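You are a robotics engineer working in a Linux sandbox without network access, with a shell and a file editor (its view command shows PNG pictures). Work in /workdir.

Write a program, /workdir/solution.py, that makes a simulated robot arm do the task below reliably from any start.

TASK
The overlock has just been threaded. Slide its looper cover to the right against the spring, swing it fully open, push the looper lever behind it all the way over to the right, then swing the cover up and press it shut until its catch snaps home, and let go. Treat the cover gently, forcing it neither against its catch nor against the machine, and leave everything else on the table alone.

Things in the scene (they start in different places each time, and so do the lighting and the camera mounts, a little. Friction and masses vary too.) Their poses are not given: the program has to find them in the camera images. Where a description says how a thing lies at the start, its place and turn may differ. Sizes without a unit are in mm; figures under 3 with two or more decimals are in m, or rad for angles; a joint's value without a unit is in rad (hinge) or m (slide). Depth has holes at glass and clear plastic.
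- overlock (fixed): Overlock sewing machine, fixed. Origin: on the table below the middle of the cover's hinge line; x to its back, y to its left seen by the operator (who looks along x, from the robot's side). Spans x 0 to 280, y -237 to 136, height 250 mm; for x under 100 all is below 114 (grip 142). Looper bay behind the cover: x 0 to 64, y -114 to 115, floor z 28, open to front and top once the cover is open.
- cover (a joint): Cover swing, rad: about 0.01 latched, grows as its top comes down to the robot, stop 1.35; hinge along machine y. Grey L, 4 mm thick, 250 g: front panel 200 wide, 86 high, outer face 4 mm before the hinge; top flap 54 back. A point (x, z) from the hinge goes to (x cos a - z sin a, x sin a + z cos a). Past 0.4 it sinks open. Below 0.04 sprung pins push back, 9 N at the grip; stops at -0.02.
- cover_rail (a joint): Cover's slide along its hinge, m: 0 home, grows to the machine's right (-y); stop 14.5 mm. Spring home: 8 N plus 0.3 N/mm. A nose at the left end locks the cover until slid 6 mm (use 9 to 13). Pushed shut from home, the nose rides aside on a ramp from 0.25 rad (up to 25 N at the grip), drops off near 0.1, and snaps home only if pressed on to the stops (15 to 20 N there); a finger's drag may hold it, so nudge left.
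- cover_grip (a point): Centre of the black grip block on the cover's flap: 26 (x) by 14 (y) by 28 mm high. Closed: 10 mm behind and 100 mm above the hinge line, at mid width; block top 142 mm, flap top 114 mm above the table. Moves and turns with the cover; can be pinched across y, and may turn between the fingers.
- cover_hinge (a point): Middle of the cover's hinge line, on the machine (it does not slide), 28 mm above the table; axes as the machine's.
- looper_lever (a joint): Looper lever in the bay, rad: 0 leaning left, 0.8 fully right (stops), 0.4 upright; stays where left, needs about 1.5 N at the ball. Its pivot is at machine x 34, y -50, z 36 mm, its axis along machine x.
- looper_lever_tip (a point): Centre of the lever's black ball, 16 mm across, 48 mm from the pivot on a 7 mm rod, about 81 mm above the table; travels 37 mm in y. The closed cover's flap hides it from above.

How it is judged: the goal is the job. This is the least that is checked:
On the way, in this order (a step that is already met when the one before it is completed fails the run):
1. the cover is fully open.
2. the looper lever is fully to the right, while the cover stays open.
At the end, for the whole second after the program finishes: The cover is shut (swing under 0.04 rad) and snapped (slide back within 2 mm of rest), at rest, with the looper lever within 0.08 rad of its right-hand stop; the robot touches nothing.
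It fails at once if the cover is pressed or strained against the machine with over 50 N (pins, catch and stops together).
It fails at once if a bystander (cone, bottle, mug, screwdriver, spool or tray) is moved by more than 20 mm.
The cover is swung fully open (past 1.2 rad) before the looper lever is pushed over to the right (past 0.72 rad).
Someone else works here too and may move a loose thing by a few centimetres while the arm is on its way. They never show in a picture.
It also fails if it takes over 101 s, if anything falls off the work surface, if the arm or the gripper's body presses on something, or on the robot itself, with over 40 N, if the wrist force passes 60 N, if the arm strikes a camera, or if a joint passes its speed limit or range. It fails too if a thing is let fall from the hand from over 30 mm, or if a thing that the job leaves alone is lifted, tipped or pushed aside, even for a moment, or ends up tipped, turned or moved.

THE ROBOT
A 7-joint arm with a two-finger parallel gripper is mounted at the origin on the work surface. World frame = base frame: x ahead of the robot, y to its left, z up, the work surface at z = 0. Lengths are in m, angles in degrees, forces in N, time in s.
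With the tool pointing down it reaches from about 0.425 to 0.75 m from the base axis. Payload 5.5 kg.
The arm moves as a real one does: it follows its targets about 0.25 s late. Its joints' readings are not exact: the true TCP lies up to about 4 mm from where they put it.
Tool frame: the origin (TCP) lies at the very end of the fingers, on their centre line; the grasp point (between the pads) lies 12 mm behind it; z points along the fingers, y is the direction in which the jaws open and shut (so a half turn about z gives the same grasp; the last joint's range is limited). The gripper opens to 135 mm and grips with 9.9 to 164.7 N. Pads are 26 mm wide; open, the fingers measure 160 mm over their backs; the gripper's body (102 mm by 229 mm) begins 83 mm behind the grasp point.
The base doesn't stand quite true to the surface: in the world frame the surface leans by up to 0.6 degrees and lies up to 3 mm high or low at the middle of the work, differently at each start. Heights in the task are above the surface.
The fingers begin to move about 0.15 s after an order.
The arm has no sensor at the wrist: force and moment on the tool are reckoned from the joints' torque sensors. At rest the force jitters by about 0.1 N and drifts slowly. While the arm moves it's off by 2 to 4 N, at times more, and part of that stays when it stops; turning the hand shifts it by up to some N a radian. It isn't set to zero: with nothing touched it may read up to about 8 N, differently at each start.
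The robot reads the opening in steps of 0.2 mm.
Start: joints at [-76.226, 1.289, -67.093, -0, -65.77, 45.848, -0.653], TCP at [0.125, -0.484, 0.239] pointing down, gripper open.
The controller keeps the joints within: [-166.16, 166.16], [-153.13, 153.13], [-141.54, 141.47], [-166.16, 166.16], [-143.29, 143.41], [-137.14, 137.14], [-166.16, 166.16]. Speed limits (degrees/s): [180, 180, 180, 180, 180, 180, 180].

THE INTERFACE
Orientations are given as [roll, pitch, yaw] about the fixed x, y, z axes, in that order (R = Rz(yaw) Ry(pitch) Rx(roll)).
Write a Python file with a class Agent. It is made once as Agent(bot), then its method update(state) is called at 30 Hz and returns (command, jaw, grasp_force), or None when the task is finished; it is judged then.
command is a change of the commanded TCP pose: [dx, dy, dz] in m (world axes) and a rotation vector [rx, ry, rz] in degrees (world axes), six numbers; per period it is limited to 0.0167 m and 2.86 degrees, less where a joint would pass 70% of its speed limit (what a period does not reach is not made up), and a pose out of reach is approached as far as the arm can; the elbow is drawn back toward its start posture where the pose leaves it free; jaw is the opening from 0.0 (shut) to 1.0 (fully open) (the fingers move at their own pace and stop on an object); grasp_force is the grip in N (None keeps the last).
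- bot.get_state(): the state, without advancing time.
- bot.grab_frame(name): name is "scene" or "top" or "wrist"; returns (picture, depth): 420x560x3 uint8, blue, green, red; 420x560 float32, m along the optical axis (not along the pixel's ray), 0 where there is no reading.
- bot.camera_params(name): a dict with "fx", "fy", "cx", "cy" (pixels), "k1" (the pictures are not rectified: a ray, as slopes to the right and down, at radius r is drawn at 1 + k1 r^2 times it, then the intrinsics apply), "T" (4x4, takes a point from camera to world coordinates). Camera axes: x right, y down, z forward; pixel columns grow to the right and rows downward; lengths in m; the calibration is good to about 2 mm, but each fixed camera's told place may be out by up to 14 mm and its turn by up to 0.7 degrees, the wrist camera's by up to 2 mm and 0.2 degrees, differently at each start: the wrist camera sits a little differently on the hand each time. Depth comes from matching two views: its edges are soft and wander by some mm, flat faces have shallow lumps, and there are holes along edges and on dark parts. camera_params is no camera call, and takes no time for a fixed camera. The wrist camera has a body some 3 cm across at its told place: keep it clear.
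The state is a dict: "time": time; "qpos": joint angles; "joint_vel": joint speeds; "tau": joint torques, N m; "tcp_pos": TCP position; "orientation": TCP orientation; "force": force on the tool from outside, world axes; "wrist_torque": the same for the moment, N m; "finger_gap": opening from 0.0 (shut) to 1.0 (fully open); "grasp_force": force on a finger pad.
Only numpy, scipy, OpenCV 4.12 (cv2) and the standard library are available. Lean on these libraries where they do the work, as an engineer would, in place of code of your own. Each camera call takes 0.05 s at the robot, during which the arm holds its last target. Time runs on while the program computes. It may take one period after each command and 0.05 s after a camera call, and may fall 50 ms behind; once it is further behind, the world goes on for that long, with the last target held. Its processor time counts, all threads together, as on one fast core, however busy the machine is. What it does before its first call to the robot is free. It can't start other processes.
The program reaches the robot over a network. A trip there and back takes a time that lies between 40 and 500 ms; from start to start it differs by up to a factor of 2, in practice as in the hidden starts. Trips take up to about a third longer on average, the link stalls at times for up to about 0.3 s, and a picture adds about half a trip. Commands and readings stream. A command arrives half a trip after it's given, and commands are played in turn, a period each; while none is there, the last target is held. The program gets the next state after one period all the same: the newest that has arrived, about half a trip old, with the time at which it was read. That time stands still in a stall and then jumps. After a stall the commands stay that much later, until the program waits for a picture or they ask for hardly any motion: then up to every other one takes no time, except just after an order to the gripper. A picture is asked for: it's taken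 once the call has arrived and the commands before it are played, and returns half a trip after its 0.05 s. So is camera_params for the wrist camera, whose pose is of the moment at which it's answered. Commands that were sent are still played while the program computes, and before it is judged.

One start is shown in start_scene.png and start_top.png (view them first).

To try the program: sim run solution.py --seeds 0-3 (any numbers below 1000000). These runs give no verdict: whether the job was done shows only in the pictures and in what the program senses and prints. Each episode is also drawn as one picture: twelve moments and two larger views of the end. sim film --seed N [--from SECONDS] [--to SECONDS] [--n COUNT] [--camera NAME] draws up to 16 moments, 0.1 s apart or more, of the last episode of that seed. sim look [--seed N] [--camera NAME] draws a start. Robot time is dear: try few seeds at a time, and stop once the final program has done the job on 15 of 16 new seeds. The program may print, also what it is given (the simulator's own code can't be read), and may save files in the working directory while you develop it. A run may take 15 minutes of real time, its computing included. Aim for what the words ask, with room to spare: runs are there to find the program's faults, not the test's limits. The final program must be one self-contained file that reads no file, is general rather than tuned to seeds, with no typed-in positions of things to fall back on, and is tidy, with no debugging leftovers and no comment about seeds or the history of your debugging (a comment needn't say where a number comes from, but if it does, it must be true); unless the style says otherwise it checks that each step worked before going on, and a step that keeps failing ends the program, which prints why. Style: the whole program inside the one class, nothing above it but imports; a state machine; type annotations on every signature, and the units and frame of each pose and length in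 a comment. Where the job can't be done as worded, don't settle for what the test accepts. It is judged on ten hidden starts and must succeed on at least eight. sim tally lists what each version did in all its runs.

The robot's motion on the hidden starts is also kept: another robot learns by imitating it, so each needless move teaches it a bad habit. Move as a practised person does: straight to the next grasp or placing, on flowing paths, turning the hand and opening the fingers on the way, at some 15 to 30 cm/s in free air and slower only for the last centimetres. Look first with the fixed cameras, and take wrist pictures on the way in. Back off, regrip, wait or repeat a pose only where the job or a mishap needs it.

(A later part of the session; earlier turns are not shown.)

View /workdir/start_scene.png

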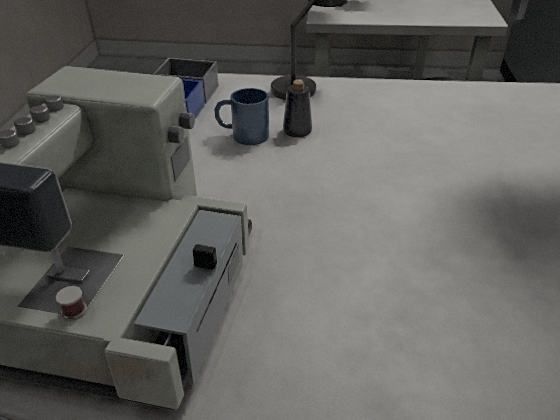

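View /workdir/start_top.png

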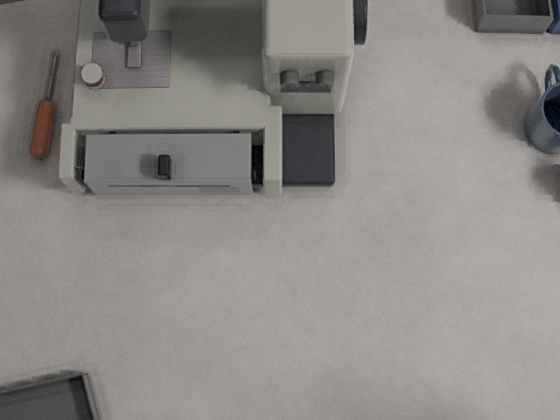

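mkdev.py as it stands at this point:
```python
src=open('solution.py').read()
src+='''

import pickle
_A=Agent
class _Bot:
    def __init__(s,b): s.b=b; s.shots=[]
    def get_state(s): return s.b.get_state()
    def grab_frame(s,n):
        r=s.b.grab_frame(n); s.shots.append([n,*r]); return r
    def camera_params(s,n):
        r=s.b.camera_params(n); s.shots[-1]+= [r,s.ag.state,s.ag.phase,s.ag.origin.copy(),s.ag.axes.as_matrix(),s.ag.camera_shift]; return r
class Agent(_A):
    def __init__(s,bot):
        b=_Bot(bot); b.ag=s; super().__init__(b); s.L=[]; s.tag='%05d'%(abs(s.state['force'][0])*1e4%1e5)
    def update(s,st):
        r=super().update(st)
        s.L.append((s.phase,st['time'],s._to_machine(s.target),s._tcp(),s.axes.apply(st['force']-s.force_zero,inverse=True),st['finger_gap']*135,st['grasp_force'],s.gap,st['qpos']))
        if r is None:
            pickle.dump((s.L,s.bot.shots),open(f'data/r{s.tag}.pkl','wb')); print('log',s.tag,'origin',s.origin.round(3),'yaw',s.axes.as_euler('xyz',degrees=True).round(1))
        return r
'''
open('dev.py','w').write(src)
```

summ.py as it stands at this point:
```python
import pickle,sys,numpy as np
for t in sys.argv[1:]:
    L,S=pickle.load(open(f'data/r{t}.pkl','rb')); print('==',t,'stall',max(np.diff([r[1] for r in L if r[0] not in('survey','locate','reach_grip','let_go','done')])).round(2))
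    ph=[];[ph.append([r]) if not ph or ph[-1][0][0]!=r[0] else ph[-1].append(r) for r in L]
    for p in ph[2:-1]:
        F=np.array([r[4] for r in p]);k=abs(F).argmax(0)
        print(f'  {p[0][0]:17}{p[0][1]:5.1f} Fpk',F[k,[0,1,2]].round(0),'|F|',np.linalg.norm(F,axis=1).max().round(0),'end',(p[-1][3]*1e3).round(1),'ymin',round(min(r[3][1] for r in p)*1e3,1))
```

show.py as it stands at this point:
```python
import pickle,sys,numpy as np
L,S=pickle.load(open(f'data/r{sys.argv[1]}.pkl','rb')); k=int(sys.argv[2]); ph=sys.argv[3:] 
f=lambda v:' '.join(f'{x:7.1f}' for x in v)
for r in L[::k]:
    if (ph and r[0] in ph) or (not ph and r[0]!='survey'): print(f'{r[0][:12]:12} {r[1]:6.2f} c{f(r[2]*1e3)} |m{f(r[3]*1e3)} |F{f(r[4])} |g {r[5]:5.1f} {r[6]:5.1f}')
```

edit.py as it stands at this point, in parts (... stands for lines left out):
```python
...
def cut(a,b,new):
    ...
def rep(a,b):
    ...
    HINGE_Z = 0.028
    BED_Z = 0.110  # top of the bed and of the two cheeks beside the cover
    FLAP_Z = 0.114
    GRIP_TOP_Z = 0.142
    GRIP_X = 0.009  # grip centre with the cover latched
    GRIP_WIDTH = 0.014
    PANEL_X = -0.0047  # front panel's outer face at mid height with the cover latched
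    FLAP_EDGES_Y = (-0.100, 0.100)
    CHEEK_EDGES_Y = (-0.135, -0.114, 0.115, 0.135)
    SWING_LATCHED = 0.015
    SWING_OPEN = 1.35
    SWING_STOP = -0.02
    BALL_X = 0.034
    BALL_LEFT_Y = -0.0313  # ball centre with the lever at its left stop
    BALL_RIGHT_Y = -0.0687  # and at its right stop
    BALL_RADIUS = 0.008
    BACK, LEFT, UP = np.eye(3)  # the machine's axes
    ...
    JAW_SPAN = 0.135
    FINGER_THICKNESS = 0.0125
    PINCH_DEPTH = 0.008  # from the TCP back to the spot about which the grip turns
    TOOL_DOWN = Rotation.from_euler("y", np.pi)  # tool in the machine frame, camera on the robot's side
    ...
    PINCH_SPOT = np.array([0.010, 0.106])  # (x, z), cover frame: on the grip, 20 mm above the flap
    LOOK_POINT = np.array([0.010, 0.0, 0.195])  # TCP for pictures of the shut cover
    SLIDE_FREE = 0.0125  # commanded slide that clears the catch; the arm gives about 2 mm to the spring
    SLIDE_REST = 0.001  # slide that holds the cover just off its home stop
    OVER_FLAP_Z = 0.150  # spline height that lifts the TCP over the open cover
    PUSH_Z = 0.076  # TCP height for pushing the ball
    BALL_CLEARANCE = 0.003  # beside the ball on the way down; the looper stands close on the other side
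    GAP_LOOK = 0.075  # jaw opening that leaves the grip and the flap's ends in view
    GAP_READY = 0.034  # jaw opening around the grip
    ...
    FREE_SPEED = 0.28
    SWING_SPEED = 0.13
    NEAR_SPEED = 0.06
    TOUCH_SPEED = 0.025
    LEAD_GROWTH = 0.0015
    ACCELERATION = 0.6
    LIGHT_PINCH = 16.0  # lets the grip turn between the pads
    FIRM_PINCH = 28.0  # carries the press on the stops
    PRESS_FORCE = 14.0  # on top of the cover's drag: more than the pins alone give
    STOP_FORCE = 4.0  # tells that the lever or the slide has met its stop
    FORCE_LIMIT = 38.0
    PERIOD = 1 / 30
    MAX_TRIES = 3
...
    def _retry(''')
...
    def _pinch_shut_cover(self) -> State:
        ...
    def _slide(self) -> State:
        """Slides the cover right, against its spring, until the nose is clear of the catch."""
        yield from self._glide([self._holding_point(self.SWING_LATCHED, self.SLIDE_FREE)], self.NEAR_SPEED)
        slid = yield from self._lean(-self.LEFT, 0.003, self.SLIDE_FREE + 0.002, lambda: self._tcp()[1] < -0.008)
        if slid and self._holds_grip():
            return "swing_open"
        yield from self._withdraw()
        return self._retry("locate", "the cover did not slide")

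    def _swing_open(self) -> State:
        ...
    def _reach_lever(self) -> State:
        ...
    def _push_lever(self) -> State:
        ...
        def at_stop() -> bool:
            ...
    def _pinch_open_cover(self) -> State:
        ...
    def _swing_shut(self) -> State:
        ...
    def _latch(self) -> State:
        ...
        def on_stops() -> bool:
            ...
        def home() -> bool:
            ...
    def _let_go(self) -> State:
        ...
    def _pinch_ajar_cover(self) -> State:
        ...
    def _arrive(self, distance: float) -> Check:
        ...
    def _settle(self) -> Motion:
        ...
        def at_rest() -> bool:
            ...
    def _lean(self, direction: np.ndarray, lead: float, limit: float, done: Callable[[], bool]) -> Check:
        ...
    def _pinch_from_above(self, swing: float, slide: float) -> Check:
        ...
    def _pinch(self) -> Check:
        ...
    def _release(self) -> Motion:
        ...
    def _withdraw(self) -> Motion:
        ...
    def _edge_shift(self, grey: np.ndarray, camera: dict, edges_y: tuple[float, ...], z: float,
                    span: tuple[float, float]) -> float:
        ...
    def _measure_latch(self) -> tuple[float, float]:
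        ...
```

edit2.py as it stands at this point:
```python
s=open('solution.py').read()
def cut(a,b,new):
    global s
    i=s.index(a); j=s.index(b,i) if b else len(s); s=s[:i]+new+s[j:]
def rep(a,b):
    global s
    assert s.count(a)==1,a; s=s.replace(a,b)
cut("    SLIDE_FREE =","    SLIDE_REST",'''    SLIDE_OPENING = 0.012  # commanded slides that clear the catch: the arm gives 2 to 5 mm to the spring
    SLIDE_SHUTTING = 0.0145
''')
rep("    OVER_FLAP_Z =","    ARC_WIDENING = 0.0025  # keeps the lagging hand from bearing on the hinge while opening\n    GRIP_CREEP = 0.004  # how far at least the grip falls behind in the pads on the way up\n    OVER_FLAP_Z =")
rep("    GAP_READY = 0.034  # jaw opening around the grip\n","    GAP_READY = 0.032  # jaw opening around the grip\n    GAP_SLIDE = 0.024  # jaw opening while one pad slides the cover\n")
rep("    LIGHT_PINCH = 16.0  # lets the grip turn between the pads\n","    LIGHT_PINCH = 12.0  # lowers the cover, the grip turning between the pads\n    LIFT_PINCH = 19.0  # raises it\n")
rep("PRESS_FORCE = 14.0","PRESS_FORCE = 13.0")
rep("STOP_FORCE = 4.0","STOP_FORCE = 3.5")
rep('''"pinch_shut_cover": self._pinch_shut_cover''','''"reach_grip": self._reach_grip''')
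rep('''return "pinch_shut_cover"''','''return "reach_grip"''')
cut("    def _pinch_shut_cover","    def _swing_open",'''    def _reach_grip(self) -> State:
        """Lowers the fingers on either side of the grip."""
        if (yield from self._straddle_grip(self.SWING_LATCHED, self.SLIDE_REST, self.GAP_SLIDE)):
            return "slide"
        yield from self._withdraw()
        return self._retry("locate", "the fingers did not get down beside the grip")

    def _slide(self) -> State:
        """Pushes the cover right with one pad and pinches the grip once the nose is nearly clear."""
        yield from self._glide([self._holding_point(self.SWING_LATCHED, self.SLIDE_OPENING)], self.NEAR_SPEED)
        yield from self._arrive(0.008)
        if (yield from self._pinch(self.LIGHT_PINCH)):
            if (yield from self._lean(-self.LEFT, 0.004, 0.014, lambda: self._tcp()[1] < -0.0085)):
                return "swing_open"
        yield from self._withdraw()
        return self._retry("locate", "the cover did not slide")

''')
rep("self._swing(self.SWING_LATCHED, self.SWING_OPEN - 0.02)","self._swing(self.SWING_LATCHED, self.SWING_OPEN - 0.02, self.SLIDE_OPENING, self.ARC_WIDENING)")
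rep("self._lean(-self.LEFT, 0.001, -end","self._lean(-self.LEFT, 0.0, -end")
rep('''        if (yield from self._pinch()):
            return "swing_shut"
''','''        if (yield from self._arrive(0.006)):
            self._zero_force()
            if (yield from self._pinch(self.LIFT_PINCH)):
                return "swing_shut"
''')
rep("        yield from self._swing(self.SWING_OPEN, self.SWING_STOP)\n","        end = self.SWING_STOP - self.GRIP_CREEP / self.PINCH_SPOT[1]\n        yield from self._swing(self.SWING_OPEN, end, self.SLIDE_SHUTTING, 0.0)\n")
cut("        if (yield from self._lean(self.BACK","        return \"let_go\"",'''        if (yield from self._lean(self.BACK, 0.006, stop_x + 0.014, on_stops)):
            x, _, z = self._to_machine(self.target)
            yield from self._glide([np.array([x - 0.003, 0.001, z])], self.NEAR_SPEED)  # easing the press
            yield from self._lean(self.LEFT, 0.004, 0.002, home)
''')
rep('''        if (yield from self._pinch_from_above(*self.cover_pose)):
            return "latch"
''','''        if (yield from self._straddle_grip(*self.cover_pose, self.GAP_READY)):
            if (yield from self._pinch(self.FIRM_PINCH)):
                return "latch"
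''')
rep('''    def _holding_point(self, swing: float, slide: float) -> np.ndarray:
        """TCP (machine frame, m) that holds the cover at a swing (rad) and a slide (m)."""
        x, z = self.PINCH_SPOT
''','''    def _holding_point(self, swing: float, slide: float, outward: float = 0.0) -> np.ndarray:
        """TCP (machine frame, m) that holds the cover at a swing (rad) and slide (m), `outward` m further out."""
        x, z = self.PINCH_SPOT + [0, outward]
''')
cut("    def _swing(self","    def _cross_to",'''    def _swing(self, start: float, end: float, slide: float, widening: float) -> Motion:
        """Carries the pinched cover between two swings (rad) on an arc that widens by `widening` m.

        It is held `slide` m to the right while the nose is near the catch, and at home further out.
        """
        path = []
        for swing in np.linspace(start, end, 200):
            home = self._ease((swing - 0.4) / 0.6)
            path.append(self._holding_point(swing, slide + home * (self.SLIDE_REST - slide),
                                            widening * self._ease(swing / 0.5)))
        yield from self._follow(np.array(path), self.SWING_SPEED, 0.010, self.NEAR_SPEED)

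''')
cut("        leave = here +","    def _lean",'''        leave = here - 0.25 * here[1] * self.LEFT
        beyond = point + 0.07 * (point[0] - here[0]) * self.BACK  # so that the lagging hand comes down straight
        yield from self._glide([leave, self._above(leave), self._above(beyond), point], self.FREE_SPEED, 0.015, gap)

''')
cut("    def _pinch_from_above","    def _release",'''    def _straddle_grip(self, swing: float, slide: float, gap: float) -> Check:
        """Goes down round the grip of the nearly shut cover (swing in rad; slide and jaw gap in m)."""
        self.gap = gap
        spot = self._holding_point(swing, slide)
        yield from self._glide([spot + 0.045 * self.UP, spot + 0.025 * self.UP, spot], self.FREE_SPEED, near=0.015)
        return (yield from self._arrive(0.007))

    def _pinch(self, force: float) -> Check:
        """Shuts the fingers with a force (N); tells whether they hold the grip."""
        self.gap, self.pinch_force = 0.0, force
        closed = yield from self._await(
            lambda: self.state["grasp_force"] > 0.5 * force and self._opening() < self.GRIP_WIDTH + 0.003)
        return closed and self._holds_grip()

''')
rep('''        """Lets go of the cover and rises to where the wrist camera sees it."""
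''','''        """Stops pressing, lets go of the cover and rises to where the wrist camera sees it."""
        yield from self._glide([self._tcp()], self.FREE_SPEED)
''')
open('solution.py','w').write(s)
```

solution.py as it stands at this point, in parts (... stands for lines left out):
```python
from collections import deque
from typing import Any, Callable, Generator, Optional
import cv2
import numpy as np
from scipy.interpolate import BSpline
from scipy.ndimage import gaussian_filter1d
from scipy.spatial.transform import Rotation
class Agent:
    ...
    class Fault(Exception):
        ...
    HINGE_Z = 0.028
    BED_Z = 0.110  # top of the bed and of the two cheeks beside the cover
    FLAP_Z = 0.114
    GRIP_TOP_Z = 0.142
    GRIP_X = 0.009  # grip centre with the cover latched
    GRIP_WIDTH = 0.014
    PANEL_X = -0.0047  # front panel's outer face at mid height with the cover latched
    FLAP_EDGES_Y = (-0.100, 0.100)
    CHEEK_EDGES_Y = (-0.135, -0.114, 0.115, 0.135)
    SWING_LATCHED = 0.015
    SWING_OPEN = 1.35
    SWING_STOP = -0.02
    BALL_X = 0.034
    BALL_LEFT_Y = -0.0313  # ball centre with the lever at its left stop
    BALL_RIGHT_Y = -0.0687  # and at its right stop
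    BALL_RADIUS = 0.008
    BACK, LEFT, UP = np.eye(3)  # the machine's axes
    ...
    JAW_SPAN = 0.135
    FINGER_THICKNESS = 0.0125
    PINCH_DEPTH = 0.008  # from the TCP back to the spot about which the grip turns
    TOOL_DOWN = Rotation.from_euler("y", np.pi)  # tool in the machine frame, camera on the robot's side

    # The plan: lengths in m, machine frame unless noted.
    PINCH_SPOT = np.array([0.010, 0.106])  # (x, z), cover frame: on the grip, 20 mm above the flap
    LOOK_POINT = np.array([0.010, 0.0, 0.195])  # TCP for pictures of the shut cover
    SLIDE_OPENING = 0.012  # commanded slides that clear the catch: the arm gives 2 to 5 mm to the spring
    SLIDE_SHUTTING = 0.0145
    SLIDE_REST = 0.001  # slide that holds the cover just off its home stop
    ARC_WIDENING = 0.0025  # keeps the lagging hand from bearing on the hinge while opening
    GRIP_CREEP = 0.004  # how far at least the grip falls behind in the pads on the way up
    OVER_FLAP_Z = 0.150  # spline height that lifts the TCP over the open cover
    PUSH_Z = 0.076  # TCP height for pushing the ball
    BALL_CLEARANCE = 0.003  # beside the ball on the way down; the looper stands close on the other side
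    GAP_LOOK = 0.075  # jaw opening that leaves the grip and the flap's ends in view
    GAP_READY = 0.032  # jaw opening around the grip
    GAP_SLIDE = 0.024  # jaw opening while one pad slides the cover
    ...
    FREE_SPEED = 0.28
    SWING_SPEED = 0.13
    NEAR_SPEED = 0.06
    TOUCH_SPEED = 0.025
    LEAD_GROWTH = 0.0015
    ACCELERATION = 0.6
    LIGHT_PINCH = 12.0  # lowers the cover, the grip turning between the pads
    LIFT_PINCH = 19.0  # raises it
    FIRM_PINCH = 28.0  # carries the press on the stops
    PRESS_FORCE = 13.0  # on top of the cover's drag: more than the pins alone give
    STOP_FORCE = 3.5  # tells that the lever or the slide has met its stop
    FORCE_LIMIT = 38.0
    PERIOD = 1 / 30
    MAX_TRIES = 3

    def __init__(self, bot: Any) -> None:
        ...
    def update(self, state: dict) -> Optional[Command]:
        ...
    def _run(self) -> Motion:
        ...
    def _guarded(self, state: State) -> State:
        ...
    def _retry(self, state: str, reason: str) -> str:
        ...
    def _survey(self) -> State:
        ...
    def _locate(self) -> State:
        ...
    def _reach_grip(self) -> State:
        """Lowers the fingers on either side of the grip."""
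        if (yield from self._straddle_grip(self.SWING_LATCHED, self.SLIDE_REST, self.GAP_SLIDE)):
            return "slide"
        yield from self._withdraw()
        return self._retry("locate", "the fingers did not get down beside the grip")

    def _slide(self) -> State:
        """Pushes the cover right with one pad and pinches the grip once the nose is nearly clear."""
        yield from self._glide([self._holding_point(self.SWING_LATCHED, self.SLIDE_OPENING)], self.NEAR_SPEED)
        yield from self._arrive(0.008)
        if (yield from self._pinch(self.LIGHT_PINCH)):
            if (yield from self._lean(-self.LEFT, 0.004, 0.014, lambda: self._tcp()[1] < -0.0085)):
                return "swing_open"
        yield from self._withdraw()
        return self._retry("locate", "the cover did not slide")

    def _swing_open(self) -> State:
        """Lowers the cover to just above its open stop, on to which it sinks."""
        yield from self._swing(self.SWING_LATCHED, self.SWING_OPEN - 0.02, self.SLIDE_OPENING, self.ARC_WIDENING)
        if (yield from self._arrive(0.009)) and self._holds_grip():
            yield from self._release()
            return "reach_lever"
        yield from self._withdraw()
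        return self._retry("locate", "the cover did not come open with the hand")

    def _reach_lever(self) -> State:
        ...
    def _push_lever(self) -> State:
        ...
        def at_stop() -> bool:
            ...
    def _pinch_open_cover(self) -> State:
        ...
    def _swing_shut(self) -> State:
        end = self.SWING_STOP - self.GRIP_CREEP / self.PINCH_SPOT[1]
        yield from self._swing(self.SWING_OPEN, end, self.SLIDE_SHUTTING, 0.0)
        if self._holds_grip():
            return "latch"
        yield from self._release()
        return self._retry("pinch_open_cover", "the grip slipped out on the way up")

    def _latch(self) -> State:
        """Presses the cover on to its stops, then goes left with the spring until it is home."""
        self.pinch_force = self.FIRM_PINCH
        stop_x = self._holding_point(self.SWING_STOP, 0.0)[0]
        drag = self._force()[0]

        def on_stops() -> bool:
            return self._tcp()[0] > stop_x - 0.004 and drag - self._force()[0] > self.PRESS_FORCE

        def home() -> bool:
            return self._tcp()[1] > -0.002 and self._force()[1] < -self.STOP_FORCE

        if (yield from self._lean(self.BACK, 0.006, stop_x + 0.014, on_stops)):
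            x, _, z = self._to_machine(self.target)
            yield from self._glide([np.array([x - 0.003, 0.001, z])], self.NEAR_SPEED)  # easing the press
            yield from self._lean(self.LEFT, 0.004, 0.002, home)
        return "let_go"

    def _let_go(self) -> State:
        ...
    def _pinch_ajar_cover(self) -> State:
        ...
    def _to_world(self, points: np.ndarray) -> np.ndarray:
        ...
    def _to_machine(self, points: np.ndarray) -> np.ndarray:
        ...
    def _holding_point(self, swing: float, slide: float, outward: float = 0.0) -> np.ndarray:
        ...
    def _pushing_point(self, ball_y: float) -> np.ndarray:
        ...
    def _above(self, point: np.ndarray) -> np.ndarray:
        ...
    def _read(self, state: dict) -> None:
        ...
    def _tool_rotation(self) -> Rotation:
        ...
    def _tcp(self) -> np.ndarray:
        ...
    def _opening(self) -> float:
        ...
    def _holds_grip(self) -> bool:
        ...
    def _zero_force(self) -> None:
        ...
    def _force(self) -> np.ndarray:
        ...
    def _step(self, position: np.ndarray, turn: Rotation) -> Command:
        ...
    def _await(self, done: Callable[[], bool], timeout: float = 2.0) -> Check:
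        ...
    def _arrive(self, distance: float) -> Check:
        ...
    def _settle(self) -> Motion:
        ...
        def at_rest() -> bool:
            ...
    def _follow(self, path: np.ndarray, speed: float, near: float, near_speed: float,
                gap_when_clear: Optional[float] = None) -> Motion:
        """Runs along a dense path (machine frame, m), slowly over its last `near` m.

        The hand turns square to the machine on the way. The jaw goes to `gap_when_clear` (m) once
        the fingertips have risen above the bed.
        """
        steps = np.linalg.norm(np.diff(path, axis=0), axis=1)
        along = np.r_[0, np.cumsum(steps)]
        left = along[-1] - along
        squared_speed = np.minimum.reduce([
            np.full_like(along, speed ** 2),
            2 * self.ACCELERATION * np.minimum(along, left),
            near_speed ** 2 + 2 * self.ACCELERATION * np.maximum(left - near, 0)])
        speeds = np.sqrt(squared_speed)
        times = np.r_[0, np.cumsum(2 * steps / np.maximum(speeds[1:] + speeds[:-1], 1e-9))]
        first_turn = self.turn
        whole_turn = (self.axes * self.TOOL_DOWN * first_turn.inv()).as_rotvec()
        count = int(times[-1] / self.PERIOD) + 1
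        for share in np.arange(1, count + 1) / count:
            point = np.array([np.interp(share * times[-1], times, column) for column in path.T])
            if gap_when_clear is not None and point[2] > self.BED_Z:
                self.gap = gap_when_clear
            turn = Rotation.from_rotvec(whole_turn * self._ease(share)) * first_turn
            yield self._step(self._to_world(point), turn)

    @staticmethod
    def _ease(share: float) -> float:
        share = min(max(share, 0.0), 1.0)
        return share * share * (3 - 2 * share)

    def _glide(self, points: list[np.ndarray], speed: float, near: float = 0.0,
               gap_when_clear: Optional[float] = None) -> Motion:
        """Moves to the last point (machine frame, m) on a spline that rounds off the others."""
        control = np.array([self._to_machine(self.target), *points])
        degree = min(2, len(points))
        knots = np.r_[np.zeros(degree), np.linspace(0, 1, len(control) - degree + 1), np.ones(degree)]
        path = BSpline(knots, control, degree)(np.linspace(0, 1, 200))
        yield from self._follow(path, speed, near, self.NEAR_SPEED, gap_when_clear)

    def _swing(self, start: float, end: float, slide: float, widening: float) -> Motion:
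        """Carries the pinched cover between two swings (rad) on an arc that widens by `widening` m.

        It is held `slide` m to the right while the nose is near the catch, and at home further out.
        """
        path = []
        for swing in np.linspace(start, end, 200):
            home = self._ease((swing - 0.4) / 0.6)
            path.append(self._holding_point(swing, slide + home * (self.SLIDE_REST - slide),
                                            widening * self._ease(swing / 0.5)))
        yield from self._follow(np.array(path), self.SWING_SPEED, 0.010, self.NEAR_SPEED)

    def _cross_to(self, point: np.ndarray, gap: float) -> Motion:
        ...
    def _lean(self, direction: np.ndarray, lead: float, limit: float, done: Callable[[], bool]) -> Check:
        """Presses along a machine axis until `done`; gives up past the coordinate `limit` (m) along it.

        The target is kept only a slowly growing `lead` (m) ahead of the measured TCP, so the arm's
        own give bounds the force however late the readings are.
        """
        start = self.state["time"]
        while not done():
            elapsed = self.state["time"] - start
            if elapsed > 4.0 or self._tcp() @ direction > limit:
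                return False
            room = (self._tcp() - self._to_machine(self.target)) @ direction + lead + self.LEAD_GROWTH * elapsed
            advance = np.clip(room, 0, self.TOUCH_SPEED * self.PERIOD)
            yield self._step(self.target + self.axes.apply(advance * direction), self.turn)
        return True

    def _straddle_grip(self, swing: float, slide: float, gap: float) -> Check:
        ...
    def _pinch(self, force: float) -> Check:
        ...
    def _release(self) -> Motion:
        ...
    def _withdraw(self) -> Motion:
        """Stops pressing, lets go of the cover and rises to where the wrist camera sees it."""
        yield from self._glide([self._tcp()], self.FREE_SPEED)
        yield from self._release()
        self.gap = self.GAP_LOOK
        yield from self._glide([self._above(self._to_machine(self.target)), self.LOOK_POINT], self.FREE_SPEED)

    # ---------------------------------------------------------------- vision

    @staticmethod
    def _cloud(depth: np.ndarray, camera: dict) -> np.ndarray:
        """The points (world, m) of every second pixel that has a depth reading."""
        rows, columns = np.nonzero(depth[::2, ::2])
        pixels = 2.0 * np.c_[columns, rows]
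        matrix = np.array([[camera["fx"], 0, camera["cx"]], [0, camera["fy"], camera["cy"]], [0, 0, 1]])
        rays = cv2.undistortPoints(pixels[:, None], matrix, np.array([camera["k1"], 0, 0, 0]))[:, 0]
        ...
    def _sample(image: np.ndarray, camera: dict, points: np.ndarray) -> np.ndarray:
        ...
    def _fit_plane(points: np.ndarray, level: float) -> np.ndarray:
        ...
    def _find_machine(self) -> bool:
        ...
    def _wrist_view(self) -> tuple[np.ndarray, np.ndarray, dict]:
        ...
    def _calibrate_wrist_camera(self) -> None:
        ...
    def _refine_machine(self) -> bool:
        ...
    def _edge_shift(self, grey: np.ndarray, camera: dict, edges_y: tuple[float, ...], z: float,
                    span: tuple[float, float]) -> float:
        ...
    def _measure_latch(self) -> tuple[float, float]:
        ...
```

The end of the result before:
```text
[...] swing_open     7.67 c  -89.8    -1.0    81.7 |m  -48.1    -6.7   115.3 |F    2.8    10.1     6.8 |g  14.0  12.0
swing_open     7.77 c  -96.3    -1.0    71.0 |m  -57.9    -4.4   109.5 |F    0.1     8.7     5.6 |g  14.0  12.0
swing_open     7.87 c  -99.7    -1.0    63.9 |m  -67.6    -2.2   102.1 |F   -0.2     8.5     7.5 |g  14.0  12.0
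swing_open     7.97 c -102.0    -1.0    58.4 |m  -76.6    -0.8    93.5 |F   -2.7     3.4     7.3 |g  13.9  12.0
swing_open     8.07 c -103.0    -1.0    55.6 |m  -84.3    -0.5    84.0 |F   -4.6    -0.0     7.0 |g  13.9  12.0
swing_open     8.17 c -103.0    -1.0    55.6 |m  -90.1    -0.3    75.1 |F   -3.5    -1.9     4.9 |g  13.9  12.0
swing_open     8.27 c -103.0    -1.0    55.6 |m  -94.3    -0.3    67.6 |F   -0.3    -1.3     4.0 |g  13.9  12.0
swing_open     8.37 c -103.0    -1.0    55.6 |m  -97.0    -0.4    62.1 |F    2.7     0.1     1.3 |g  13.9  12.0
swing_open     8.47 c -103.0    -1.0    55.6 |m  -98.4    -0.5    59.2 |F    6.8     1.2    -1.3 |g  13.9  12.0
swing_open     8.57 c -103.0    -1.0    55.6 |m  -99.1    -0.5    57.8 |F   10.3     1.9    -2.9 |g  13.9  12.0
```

```bash
cd /workdir; cat > edit3.py <<'E'
s=open('solution.py').read()
def cut(a,b,new):
    global s
    i=s.index(a); j=s.index(b,i) if b else len(s); s=s[:i]+new+s[j:]
def rep(a,b):
    global s
    assert s.count(a)==1,a; s=s.replace(a,b)
cut("    SLIDE_OPENING =","    SLIDE_REST","    SLIDE_FREE = 0.013  # commanded slide that clears the catch; the arm gives some of it to the spring\n")
cut("    ARC_WIDENING =","    GRIP_CREEP",'''    # The lagging hand cuts inside the cover's arc, so the arc is widened by these at even steps of a swing.
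    WIDENING_OPEN = (0.0, 0.0025, 0.0025, 0.0005)
    WIDENING_SHUT = (0.0, 0.0025, 0.003, 0.003)
''')
rep("self.SLIDE_OPENING, self.ARC_WIDENING","self.WIDENING_OPEN")
rep("self.SLIDE_SHUTTING, 0.0","self.WIDENING_SHUT")
rep("self.SLIDE_OPENING","self.SLIDE_FREE")
rep("self._lean(-self.LEFT, 0.004, 0.014,","self._lean(-self.LEFT, 0.005, 0.014,")
rep("PRESS_FORCE = 13.0  # on top of the cover's drag: more than the pins alone give","PRESS_FORCE = 16.0  # more than the pins give: the cover is on its stops")
rep("    PERIOD =","    RELIEF = 0.00015  # m/s per N at which the hand yields up or down while it presses\n    PERIOD =")
rep("        drag = self._force()[0]\n","")
rep("self._tcp()[0] > stop_x - 0.004 and drag - self._force()[0] > self.PRESS_FORCE","self._tcp()[0] > stop_x - 0.002 and -self._force()[0] > self.PRESS_FORCE")
rep("x - 0.003, 0.001, z","x - 0.004, 0.0, z")
cut("    def _swing(self","        yield from self._follow(np.array",'''    def _swing(self, start: float, end: float, widening: tuple[float, ...]) -> Motion:
        """Carries the pinched cover between two swings (rad) on an arc widened as given (m).

        It is held to the right while the nose is near the catch, and at home further out.
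        """
        shares = np.linspace(0, 1, 200)
        swings = start + shares * (end - start)
        slides = np.interp(swings, [0.45, 0.95], [self.SLIDE_FREE, self.SLIDE_REST])
        outward = np.interp(shares, np.linspace(0, 1, len(widening)), widening)
        path = [self._holding_point(*step) for step in zip(swings, slides, outward)]
''')
rep('''        own give bounds the force however late the readings are.
''','''        own give bounds the force however late the readings are. The hand yields to vertical force.
''')
rep('''            yield self._step(self.target + self.axes.apply(advance * direction), self.turn)
''','''            rise = self.RELIEF * self._force()[2] * self.PERIOD
            yield self._step(self.target + self.axes.apply(advance * direction + rise * self.UP), self.turn)
''')
rep('''        """Stops pressing, lets go of the cover and rises to where the wrist camera sees it."""
        yield from self._glide([self._tcp()], self.FREE_SPEED)
''','''        """Lets go of the cover and rises to where the wrist camera sees it."""
''')
rep('''            turn = Rotation.from_rotvec(whole_turn * self._ease(share)) * first_turn
''','''            turn = Rotation.from_rotvec(whole_turn * share ** 2 * (3 - 2 * share)) * first_turn
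''')
cut("    @staticmethod\n    def _ease","    def _glide","")
open('solution.py','w').write(s)
E
python3 edit3.py; python3 mkdev.py
sim run dev.py --seeds 2-4 | tee out.txt; python3 summ.py $(grep -oP 'log \K\d+' out.txt); python3 show.py 17107 3 swing_shut latch let_go;python3 show.py 01776 3 latch
```

```text
seed 2: ran (22.55 s)
  peaks (forces smoothed over 0.04 s; joint_speed as a share of its limit): {'wrist_N': 25.8, 'joint_speed': 0.24}
  printed:
    Cover seen latched: swing 0.019 rad, slide 0.2 mm.
    Done: the lever is to the right and the cover is latched.
    log 01776 origin [0.568 0.03  0.002] yaw [ 0.5 -0.1 -1.3]
seed 3: ran (23.78 s)
  peaks (forces smoothed over 0.04 s; joint_speed as a share of its limit): {'wrist_N': 30.56, 'joint_speed': 0.23}
  printed:
    Cover seen latched: swing 0.018 rad, slide -0.6 mm.
    Done: the lever is to the right and the cover is latched.
    log 17107 origin [ 0.512 -0.002 -0.001] yaw [-0.1 -0.6 16.7]
seed 4: ran (20.77 s)
  peaks (forces smoothed over 0.04 s; joint_speed as a share of its limit): {'wrist_N': 29.12, 'joint_speed': 0.24}
  printed:
    Cover seen latched: swing 0.021 rad, slide -0.2 mm.
    Done: the lever is to the right and the cover is latched.
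    log 49156 origin [0.557 0.012 0.004] yaw [-0.1  0.4  1.6]
seed 2 drawn, picture: /workdir/pics/film_18_2.png
seed 3 drawn, picture: /workdir/pics/film_18_3.png
seed 4 drawn, picture: /workdir/pics/film_18_4.png
3 run
== 01776 stall 0.15
  reach_grip         4.2 Fpk [3. 2. 2.] |F| 3.0 end [  8.6  -1.3 134.6] ymin -1.5
  slide              5.8 Fpk [-7. 13.  4.] |F| 16.0 end [  7.6  -9.3 126.8] ymin -9.3
  swing_open         6.6 Fpk [-8. 15.  8.] |F| 17.0 end [-100.4   -2.    56.8] ymin -11.2
  reach_lever        8.5 Fpk [ 2.  2. -3.] |F| 4.0 end [34.6 -7.2 88.2] ymin -7.2
  push_lever        10.4 Fpk [ 4.  8. -4.] |F| 9.0 end [ 33.9 -49.6  75.8] ymin -49.6
  pinch_open_cover  12.2 Fpk [ 8. 14. -5.] |F| 15.0 end [-101.    -1.7   54.1] ymin -49.8
  swing_shut        14.6 Fpk [-8. 11.  6.] |F| 14.0 end [-16.5  -7.5 123.1] ymin -7.5
  latch             16.1 Fpk [-20.  11.   9.] |F| 24.0 end [ 17.2  -1.1 123.4] ymin -7.6
  let_go            19.0 Fpk [-14. -22.   9.] |F| 26.0 end [ 10.4   0.7 194.5] ymin -1.0
== 17107 stall 0.23
  reach_grip         3.7 Fpk [2. 2. 3.] |F| 3.0 end [  8.   -2.4 134.3] ymin -9.1
  slide              5.1 Fpk [-6. 14. 14.] |F| 19.0 end [  8.2  -8.5 127.1] ymin -8.5
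  swing_open         6.0 Fpk [-7. 15. 13.] |F| 20.0 end [-98.4   0.2  56.6] ymin -10.7
  reach_lever        7.9 Fpk [3. 2. 2.] |F| 3.0 end [34.4 -9.2 90.4] ymin -10.1
  push_lever         9.6 Fpk [3. 7. 5.] |F| 7.0 end [ 33.9 -49.5  76.5] ymin -49.5
  pinch_open_cover  11.4 Fpk [ 5. 14. -5.] |F| 14.0 end [-101.    -1.9   54.8] ymin -49.8
  swing_shut        13.8 Fpk [-7. 12.  9.] |F| 16.0 end [-18.  -14.8 124. ] ymin -14.8
  latch             15.2 Fpk [-31. -16.  15.] |F| 32.0 end [ 17.3  -2.  124.7] ymin -15.2
  let_go            20.7 Fpk [-20. -11.  -2.] |F| 23.0 end [ 10.4  -0.2 194.3] ymin -1.9
== 49156 stall 0.1
  reach_grip         4.0 Fpk [ 1. -1.  2.] |F| 2.0 end [  8.3   0.4 133.3] ymin -0.7
  slide              5.5 Fpk [-7. 14.  8.] |F| 17.0 end [  8.2 -10.6 126.9] ymin -10.6
  swing_open         6.3 Fpk [ 7. 13. 24.] |F| 28.0 end [-98.9  -3.4  53.1] ymin -11.6
  reach_lever        8.2 Fpk [ 7.  8. -4.] |F| 11.0 end [34.6 -7.1 88.9] ymin -7.1
  push_lever         9.9 Fpk [-4.  6.  4.] |F| 8.0 end [ 34.1 -48.5  75.9] ymin -48.5
  pinch_open_cover  11.4 Fpk [-6. 12. -9.] |F| 16.0 end [-100.6   -1.9   55.2] ymin -48.8
  swing_shut        13.8 Fpk [-8. 11.  6.] |F| 13.0 end [-11.8  -7.8 125.5] ymin -7.8
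  latch             15.2 Fpk [-25.  13.   9.] |F| 26.0 end [ 18.4  -2.1 125.3] ymin -8.5
  let_go            17.6 Fpk [-25. -16.   6.] |F| 30.0 end [ 10.4   1.1 194.4] ymin -1.8
swing_shut    13.77 c -101.1    -1.0    53.5 |m -101.2    -1.7    54.5 |F    0.4     7.1     5.1 |g  13.9  19.0
swing_shut    13.88 c  -99.7    -1.0    58.1 |m -101.2    -1.6    54.3 |F    1.6     8.2     7.0 |g  13.9  19.0
swing_shut    13.97 c  -95.8    -1.0    68.3 |m -101.2    -1.7    54.3 |F   -1.3     8.8     8.2 |g  13.9  19.0
swing_shut    14.07 c  -89.8    -1.0    79.8 |m -101.2    -1.7    54.3 |F   -1.3     8.8     8.1 |g  13.9  19.0
swing_shut    14.16 c  -82.5    -1.0    90.5 |m -101.0    -1.8    54.7 |F   -6.1     9.2     4.4 |g  13.9  19.0
swing_shut    14.27 c  -74.1    -3.7   100.0 |m  -98.9    -2.6    60.2 |F   -3.3     8.0    -4.6 |g  13.9  19.0
swing_shut    14.37 c  -64.4    -6.5   108.1 |m  -94.6    -3.2    69.1 |F   -4.0     7.7    -3.3 |g  13.9  19.0
swing_shut    14.47 c  -53.8    -9.3   115.1 |m  -88.7    -3.8    78.8 |F   -1.0    10.0    -4.1 |g  13.9  19.0
swing_shut    14.57 c  -42.4   -12.0   120.8 |m  -81.7    -5.1    88.2 |F   -0.1     9.4    -5.6 |g  13.9  19.0
swing_shut    14.66 c  -30.3   -13.0   125.2 |m  -74.3    -6.8    96.2 |F   -0.7    10.7    -4.5 |g  13.9  19.0
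swing_shut    14.77 c  -17.6   -13.0   128.0 |m  -64.5    -9.2   104.6 |F   -4.0    10.4    -2.8 |g  13.9  19.0
swing_shut    14.87 c   -4.7   -13.0   129.4 |m  -54.5   -11.5   111.2 |F   -6.1    11.5     1.9 |g  13.9  19.0
swing_shut    14.93 c    5.3   -13.0   129.3 |m  -47.2   -12.5   115.1 |F   -7.3    11.5     5.3 |g  13.9  19.0
swing_shut    14.93 c   11.3   -13.0   128.9 |m  -47.2   -12.5   115.1 |F   -7.3    11.5     5.3 |g  13.9  19.0
swing_shut    15.17 c   15.8   -13.0   128.3 |m  -20.0   -14.7   123.7 |F   -3.8    12.3     9.3 |g  14.0  19.0
latch         15.27 c   16.3   -13.0   128.3 |m  -13.8   -14.9   124.7 |F   -3.9    12.5     6.8 |g  14.0  19.0
latch         15.37 c   16.3   -13.0   128.4 |m   -8.9   -14.9   125.2 |F   -4.0    11.2     8.1 |g  13.9  19.0
latch         15.47 c   16.3   -13.0   128.6 |m   -2.6   -15.0   125.6 |F   -3.2    12.2     7.6 |g  13.9  19.0
latch         15.57 c   16.3   -13.0   128.7 |m    3.6   -15.1   125.6 |F   -3.8    11.0    10.5 |g  13.9  28.0
latch         15.67 c   16.3   -13.0   128.8 |m    8.2   -15.2   125.4 |F   -1.6    12.0    11.3 |g  13.9  28.0
latch         15.77 c   16.9   -13.0   129.0 |m   10.1   -15.0   125.2 |F   -6.2     9.0    14.0 |g  13.9  28.0
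latch         15.87 c   17.3   -13.0   129.2 |m   10.4   -14.9   125.1 |F   -9.1     8.0    15.0 |g  13.9  28.0
latch         15.97 c   17.9   -13.0   129.4 |m   10.8   -14.9   125.1 |F   -9.0     8.2    14.9 |g  13.9  28.0
latch         16.07 c   18.2   -13.0   129.7 |m   11.0   -14.9   125.1 |F   -9.7     8.0    13.1 |g  13.9  28.0
latch         16.17 c   18.5   -13.0   129.9 |m   11.1   -14.8   125.1 |F  -10.4     7.7    12.3 |g  13.9  28.0
latch         16.26 c   18.8   -13.0   130.0 |m   11.3   -14.8   125.1 |F  -10.4     8.2    11.3 |g  13.9  28.0
latch         16.37 c   19.2   -13.0   130.2 |m   11.5   -14.8   125.1 |F  -11.0     7.5    10.1 |g  13.9  28.0
latch         16.47 c   19.5   -13.0   130.3 |m   11.7   -14.7   125.1 |F  -11.6     7.5     8.8 |g  13.9  28.0
latch         16.57 c   19.8   -13.0   130.5 |m   11.8   -14.6   125.1 |F  -11.7     7.9     6.9 |g  13.9  28.0
latch         16.67 c   20.1   -13.0   130.6 |m   12.0   -14.6   125.1 |F  -12.3     8.3     5.3 |g  13.9  28.0
latch         16.77 c   20.4   -13.0   130.6 |m   12.1   -14.5   125.1 |F  -12.9     8.1     4.0 |g  13.9  28.0
latch         16.87 c   20.7   -13.0   130.7 |m   12.3   -14.5   125.1 |F  -13.2     8.0     2.4 |g  13.9  28.0
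latch         16.97 c   21.0   -13.0   130.7 |m   12.4   -14.4   125.1 |F  -13.1     8.6     1.9 |g  13.9  28.0
latch         17.07 c   21.4   -13.0   130.8 |m   12.6   -14.4   125.1 |F  -12.7     8.2     0.9 |g  13.9  28.0
latch         17.17 c   21.6   -13.0   130.8 |m   12.7   -14.3   125.1 |F  -12.7     8.6     0.7 |g  13.9  28.0
latch         17.27 c   22.0   -13.0   130.8 |m   12.9   -14.3   125.1 |F  -12.2     8.5     0.1 |g  13.9  28.0
latch         17.37 c   22.3   -13.0   130.8 |m   13.1   -14.3   125.1 |F  -12.8     8.6     0.0 |g  13.9  28.0
latch         17.47 c   22.6   -13.0   130.8 |m   13.3   -14.2   125.1 |F  -12.8     8.6    -0.6 |g  13.9  28.0
latch         17.57 c   22.9   -13.0   130.8 |m   13.4   -14.2   125.1 |F  -12.8     8.4    -1.2 |g  13.9  28.0
latch         17.67 c   23.3   -13.0   130.8 |m   13.7   -14.2   125.1 |F  -12.6     8.0    -1.2 |g  13.9  28.0
latch         17.77 c   23.7   -13.0   130.8 |m   13.9   -14.1   125.0 |F  -12.7     8.1    -1.0 |g  13.9  28.0
latch         17.87 c   24.0   -13.0   130.7 |m   14.1   -14.1   125.0 |F  -12.7     8.5    -1.3 |g  13.9  28.0
latch         17.96 c   24.3   -13.0   130.7 |m   14.3   -14.1   125.0 |F  -12.7     8.2    -0.8 |g  13.9  28.0
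latch         18.05 c   24.7   -13.0   130.7 |m   14.4   -14.0   125.0 |F  -13.6     8.0    -0.7 |g  13.9  28.0
latch         18.17 c   25.3   -13.0   130.7 |m   14.9   -14.0   124.9 |F  -12.7     8.4    -1.3 |g  13.9  28.0
latch         18.27 c   25.8   -13.0   130.7 |m   15.3   -14.0   124.9 |F  -13.0     7.3    -0.8 |g  13.9  28.0
latch         18.38 c   26.3   -13.0   130.7 |m   15.6   -14.0   124.9 |F  -12.9     6.9    -0.7 |g  13.9  28.0
latch         18.47 c   26.7   -13.0   130.7 |m   15.8   -14.0   124.8 |F  -13.3     6.5    -1.5 |g  13.9  28.0
latch         18.57 c   27.2   -13.0   130.6 |m   16.2   -14.0   124.8 |F  -13.6     6.5    -1.5 |g  13.9  28.0
latch         18.67 c   27.7   -13.0   130.6 |m   16.6   -14.0   124.8 |F  -14.1     7.5    -1.9 |g  13.9  28.0
latch         18.77 c   28.3   -13.0   130.6 |m   17.0   -14.0   124.7 |F  -14.6     7.5    -1.8 |g  13.9  28.0
latch         18.87 c   28.5   -13.0   130.6 |m   17.1   -13.9   124.7 |F  -16.1     6.4    -0.7 |g  13.9  28.0
latch         18.97 c   28.3   -11.8   130.6 |m   17.2   -13.9   124.7 |F  -17.6     5.4     0.3 |g  13.9  28.0
latch         19.07 c   26.6    -6.5   130.6 |m   17.3   -13.9   124.7 |F  -19.1     4.3     1.4 |g  13.9  28.0
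latch         19.17 c   25.0    -1.2   130.6 |m   17.4   -13.9   124.6 |F  -20.8     3.7     2.3 |g  13.9  28.0
latch         19.27 c   24.6     0.0   130.6 |m   17.4   -13.9   124.6 |F  -22.3     2.7     3.3 |g  13.9  28.0
latch         19.37 c   24.6     0.0   130.6 |m   17.6   -13.4   124.6 |F  -25.0    -1.0     2.5 |g  13.9  28.0
latch         19.46 c   24.6    -0.0   130.7 |m   17.9   -11.8   124.6 |F  -29.3    -5.5     1.4 |g  13.9  28.0
latch         19.57 c   24.6    -0.0   130.7 |m   18.2    -9.3   124.5 |F  -27.9    -6.9     1.9 |g  13.9  28.0
latch         19.67 c   24.6    -0.0   130.7 |m   17.9    -7.5   124.7 |F  -20.2   -15.0    -4.9 |g  13.9  28.0
latch         19.76 c   24.6    -0.0   130.6 |m   17.5    -6.1   124.7 |F  -19.6    -5.4    -3.6 |g  13.9  28.0
latch         19.87 c   24.6     0.1   130.6 |m   17.4    -4.8   124.7 |F  -16.9    -3.4    -4.7 |g  13.9  28.0
latch         19.97 c   24.6     0.8   130.5 |m   17.3    -4.3   124.7 |F  -16.2    -2.1    -5.3 |g  13.9  28.0
latch         20.07 c   24.6     1.2   130.4 |m   17.3    -4.0   124.7 |F  -16.2    -2.0    -5.4 |g  13.9  28.0
latch         20.17 c   24.6     1.6   130.3 |m   17.3    -3.7   124.7 |F  -15.9    -2.3    -5.2 |g  13.9  28.0
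latch         20.27 c   24.6     2.2   130.3 |m   17.3    -3.3   124.7 |F  -16.6    -2.6    -5.1 |g  13.9  28.0
latch         20.36 c   24.6     2.5   130.2 |m   17.3    -3.1   124.7 |F  -18.5    -3.3    -3.6 |g  13.9  28.0
latch         20.47 c   24.6     3.1   130.1 |m   17.3    -2.7   124.7 |F  -18.4    -3.8    -3.9 |g  13.9  28.0
latch         20.57 c   24.6     3.7   130.1 |m   17.3    -2.3   124.7 |F  -18.0    -4.5    -3.0 |g  13.9  28.0
let_go        20.67 c   24.6     4.0   130.1 |m   17.3    -1.9   124.7 |F  -18.4    -4.9    -2.2 |g  13.9  28.0
let_go        20.77 c   24.6     4.0   130.1 |m   17.3    -1.4   124.7 |F  -19.0    -5.3    -1.7 |g  13.9  28.0
let_go        20.87 c   24.6     4.0   130.1 |m   17.4    -1.2   124.7 |F  -19.7    -9.6    -1.7 |g  13.9  28.0
let_go        20.97 c   24.6     4.0   130.4 |m   20.2    -1.2   124.9 |F    0.9    -0.4    -0.4 |g  18.2   0.0
let_go        21.07 c   24.4     4.0   134.9 |m   22.4    -0.5   125.8 |F   -0.0    -0.7     0.6 |g  29.9   0.0
let_go        21.18 c   23.2     3.7   144.8 |m   23.2     0.7   127.4 |F   -0.6    -0.8     1.1 |g  31.8   0.0
let_go        21.27 c   20.1     2.8   160.0 |m   23.8     1.5   128.5 |F   -0.9    -0.7     1.0 |g  36.3   0.0
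let_go        21.37 c   15.7     1.6   176.5 |m   25.5     1.5   131.5 |F    0.3    -1.1    -1.4 |g  53.8   0.0
let_go        21.47 c   12.3     0.6   187.8 |m   25.1     1.7   140.1 |F   -0.2     0.7    -0.5 |g  71.0   0.0
let_go        21.57 c   10.4     0.1   193.8 |m   22.3     2.5   152.8 |F   -0.1    -1.5    -0.0 |g  74.5   0.0
let_go        21.67 c   10.0    -0.0   195.0 |m   19.7     3.6   166.8 |F    0.9     0.4     0.4 |g  75.0   0.0
let_go        21.77 c   10.0    -0.0   195.0 |m   16.4     2.7   178.8 |F    0.4    -0.6     1.4 |g  75.0   0.0
let_go        21.87 c   10.0    -0.0   195.0 |m   13.6     1.4   187.1 |F    0.6    -0.2     0.5 |g  75.0   0.0
let_go        21.96 c   10.0    -0.0   195.0 |m   11.9     0.6   191.2 |F   -0.4    -0.3     0.7 |g  75.0   0.0
let_go        22.06 c   10.0    -0.0   195.0 |m   10.9     0.1   193.4 |F    0.7    -0.1     0.3 |g  75.0   0.0
latch         16.08 c   16.3   -13.0   128.3 |m  -12.5    -7.5   123.7 |F   -4.6    10.1     5.1 |g  13.9  19.0
latch         16.18 c   16.3   -13.0   128.3 |m   -2.3    -7.6   124.5 |F   -3.1    10.6     4.4 |g  13.9  19.0
latch         16.28 c   16.3   -13.0   128.4 |m    5.2    -7.6   124.5 |F   -4.0     9.4     4.3 |g  13.9  28.0
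latch         16.38 c   16.5   -13.0   128.5 |m   10.0    -7.6   124.2 |F   -4.7     9.6     2.9 |g  13.9  28.0
latch         16.48 c   17.2   -13.0   128.6 |m   10.6    -7.6   124.1 |F   -9.5    10.3     8.6 |g  13.9  28.0
latch         16.58 c   18.2   -13.0   128.7 |m   11.5    -7.6   124.0 |F  -11.2     9.9     8.7 |g  13.9  28.0
latch         16.67 c   18.8   -13.0   128.8 |m   12.0    -7.6   124.0 |F  -11.2     8.9     7.9 |g  13.9  28.0
latch         16.78 c   19.5   -13.0   128.9 |m   12.5    -7.6   123.9 |F  -12.0     7.4     7.0 |g  13.9  28.0
latch         16.79 c   19.6   -13.0   129.0 |m   12.5    -7.6   123.9 |F  -11.9     7.4     6.9 |g  13.9  28.0
latch         16.98 c   20.9   -13.0   129.1 |m   13.5    -7.5   123.8 |F  -12.1     6.4     5.3 |g  13.9  28.0
latch         17.08 c   21.4   -13.0   129.2 |m   13.9    -7.5   123.8 |F  -12.6     6.5     5.0 |g  13.9  28.0
latch         17.18 c   21.8   -13.0   129.3 |m   14.1    -7.6   123.8 |F  -13.2     8.9     4.0 |g  13.9  28.0
latch         17.27 c   22.2   -13.0   129.4 |m   14.4    -7.6   123.7 |F  -13.1    10.0     3.1 |g  13.9  28.0
latch         17.38 c   22.9   -13.0   129.4 |m   14.9    -7.6   123.7 |F  -13.9    10.3     2.7 |g  13.9  28.0
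latch         17.48 c   23.4   -13.0   129.4 |m   15.3    -7.6   123.6 |F  -13.7    10.1     1.3 |g  13.9  28.0
latch         17.57 c   23.9   -13.0   129.5 |m   15.6    -7.6   123.6 |F  -14.0    10.1     1.1 |g  13.9  28.0
latch         17.68 c   24.4   -13.0   129.5 |m   16.0    -7.6   123.6 |F  -14.1    10.2     0.8 |g  13.9  28.0
latch         17.77 c   24.9   -13.0   129.5 |m   16.4    -7.6   123.5 |F  -14.8    10.3     0.9 |g  13.9  28.0
latch         17.88 c   25.5   -13.0   129.5 |m   16.8    -7.6   123.5 |F  -15.2    10.3     0.5 |g  13.9  28.0
latch         17.98 c   25.9   -13.0   129.5 |m   17.1    -7.6   123.4 |F  -15.3    10.3     0.5 |g  13.9  28.0
latch         18.07 c   26.2   -13.0   129.5 |m   17.2    -7.6   123.4 |F  -16.3    10.3     1.7 |g  13.9  28.0
latch         18.18 c   25.4   -10.2   129.5 |m   17.3    -7.6   123.4 |F  -17.6    10.7     2.8 |g  13.9  28.0
latch         18.27 c   23.6    -4.6   129.5 |m   17.4    -7.6   123.4 |F  -18.5    11.0     4.0 |g  13.9  28.0
latch         18.38 c   22.3    -0.3   129.5 |m   17.4    -7.6   123.4 |F  -19.9    11.3     4.7 |g  13.9  28.0
latch         18.48 c   22.2    -0.0   129.6 |m   17.4    -7.6   123.4 |F  -20.2    11.1     4.7 |g  13.9  28.0
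latch         18.57 c   22.2    -0.0   129.6 |m   17.4    -7.5   123.4 |F  -20.1     1.8     4.6 |g  13.9  28.0
latch         18.68 c   22.2    -0.0   129.7 |m   17.3    -5.2   123.4 |F  -17.7    -1.5     6.1 |g  13.9  28.0
latch         18.78 c   22.2     1.9   129.8 |m   17.2    -2.6   123.4 |F  -16.1     1.5     6.1 |g  13.9  28.0
latch         18.88 c   22.2     3.4   129.9 |m   17.2    -1.3   123.4 |F  -14.4    -3.5     6.5 |g  13.9  28.0
```

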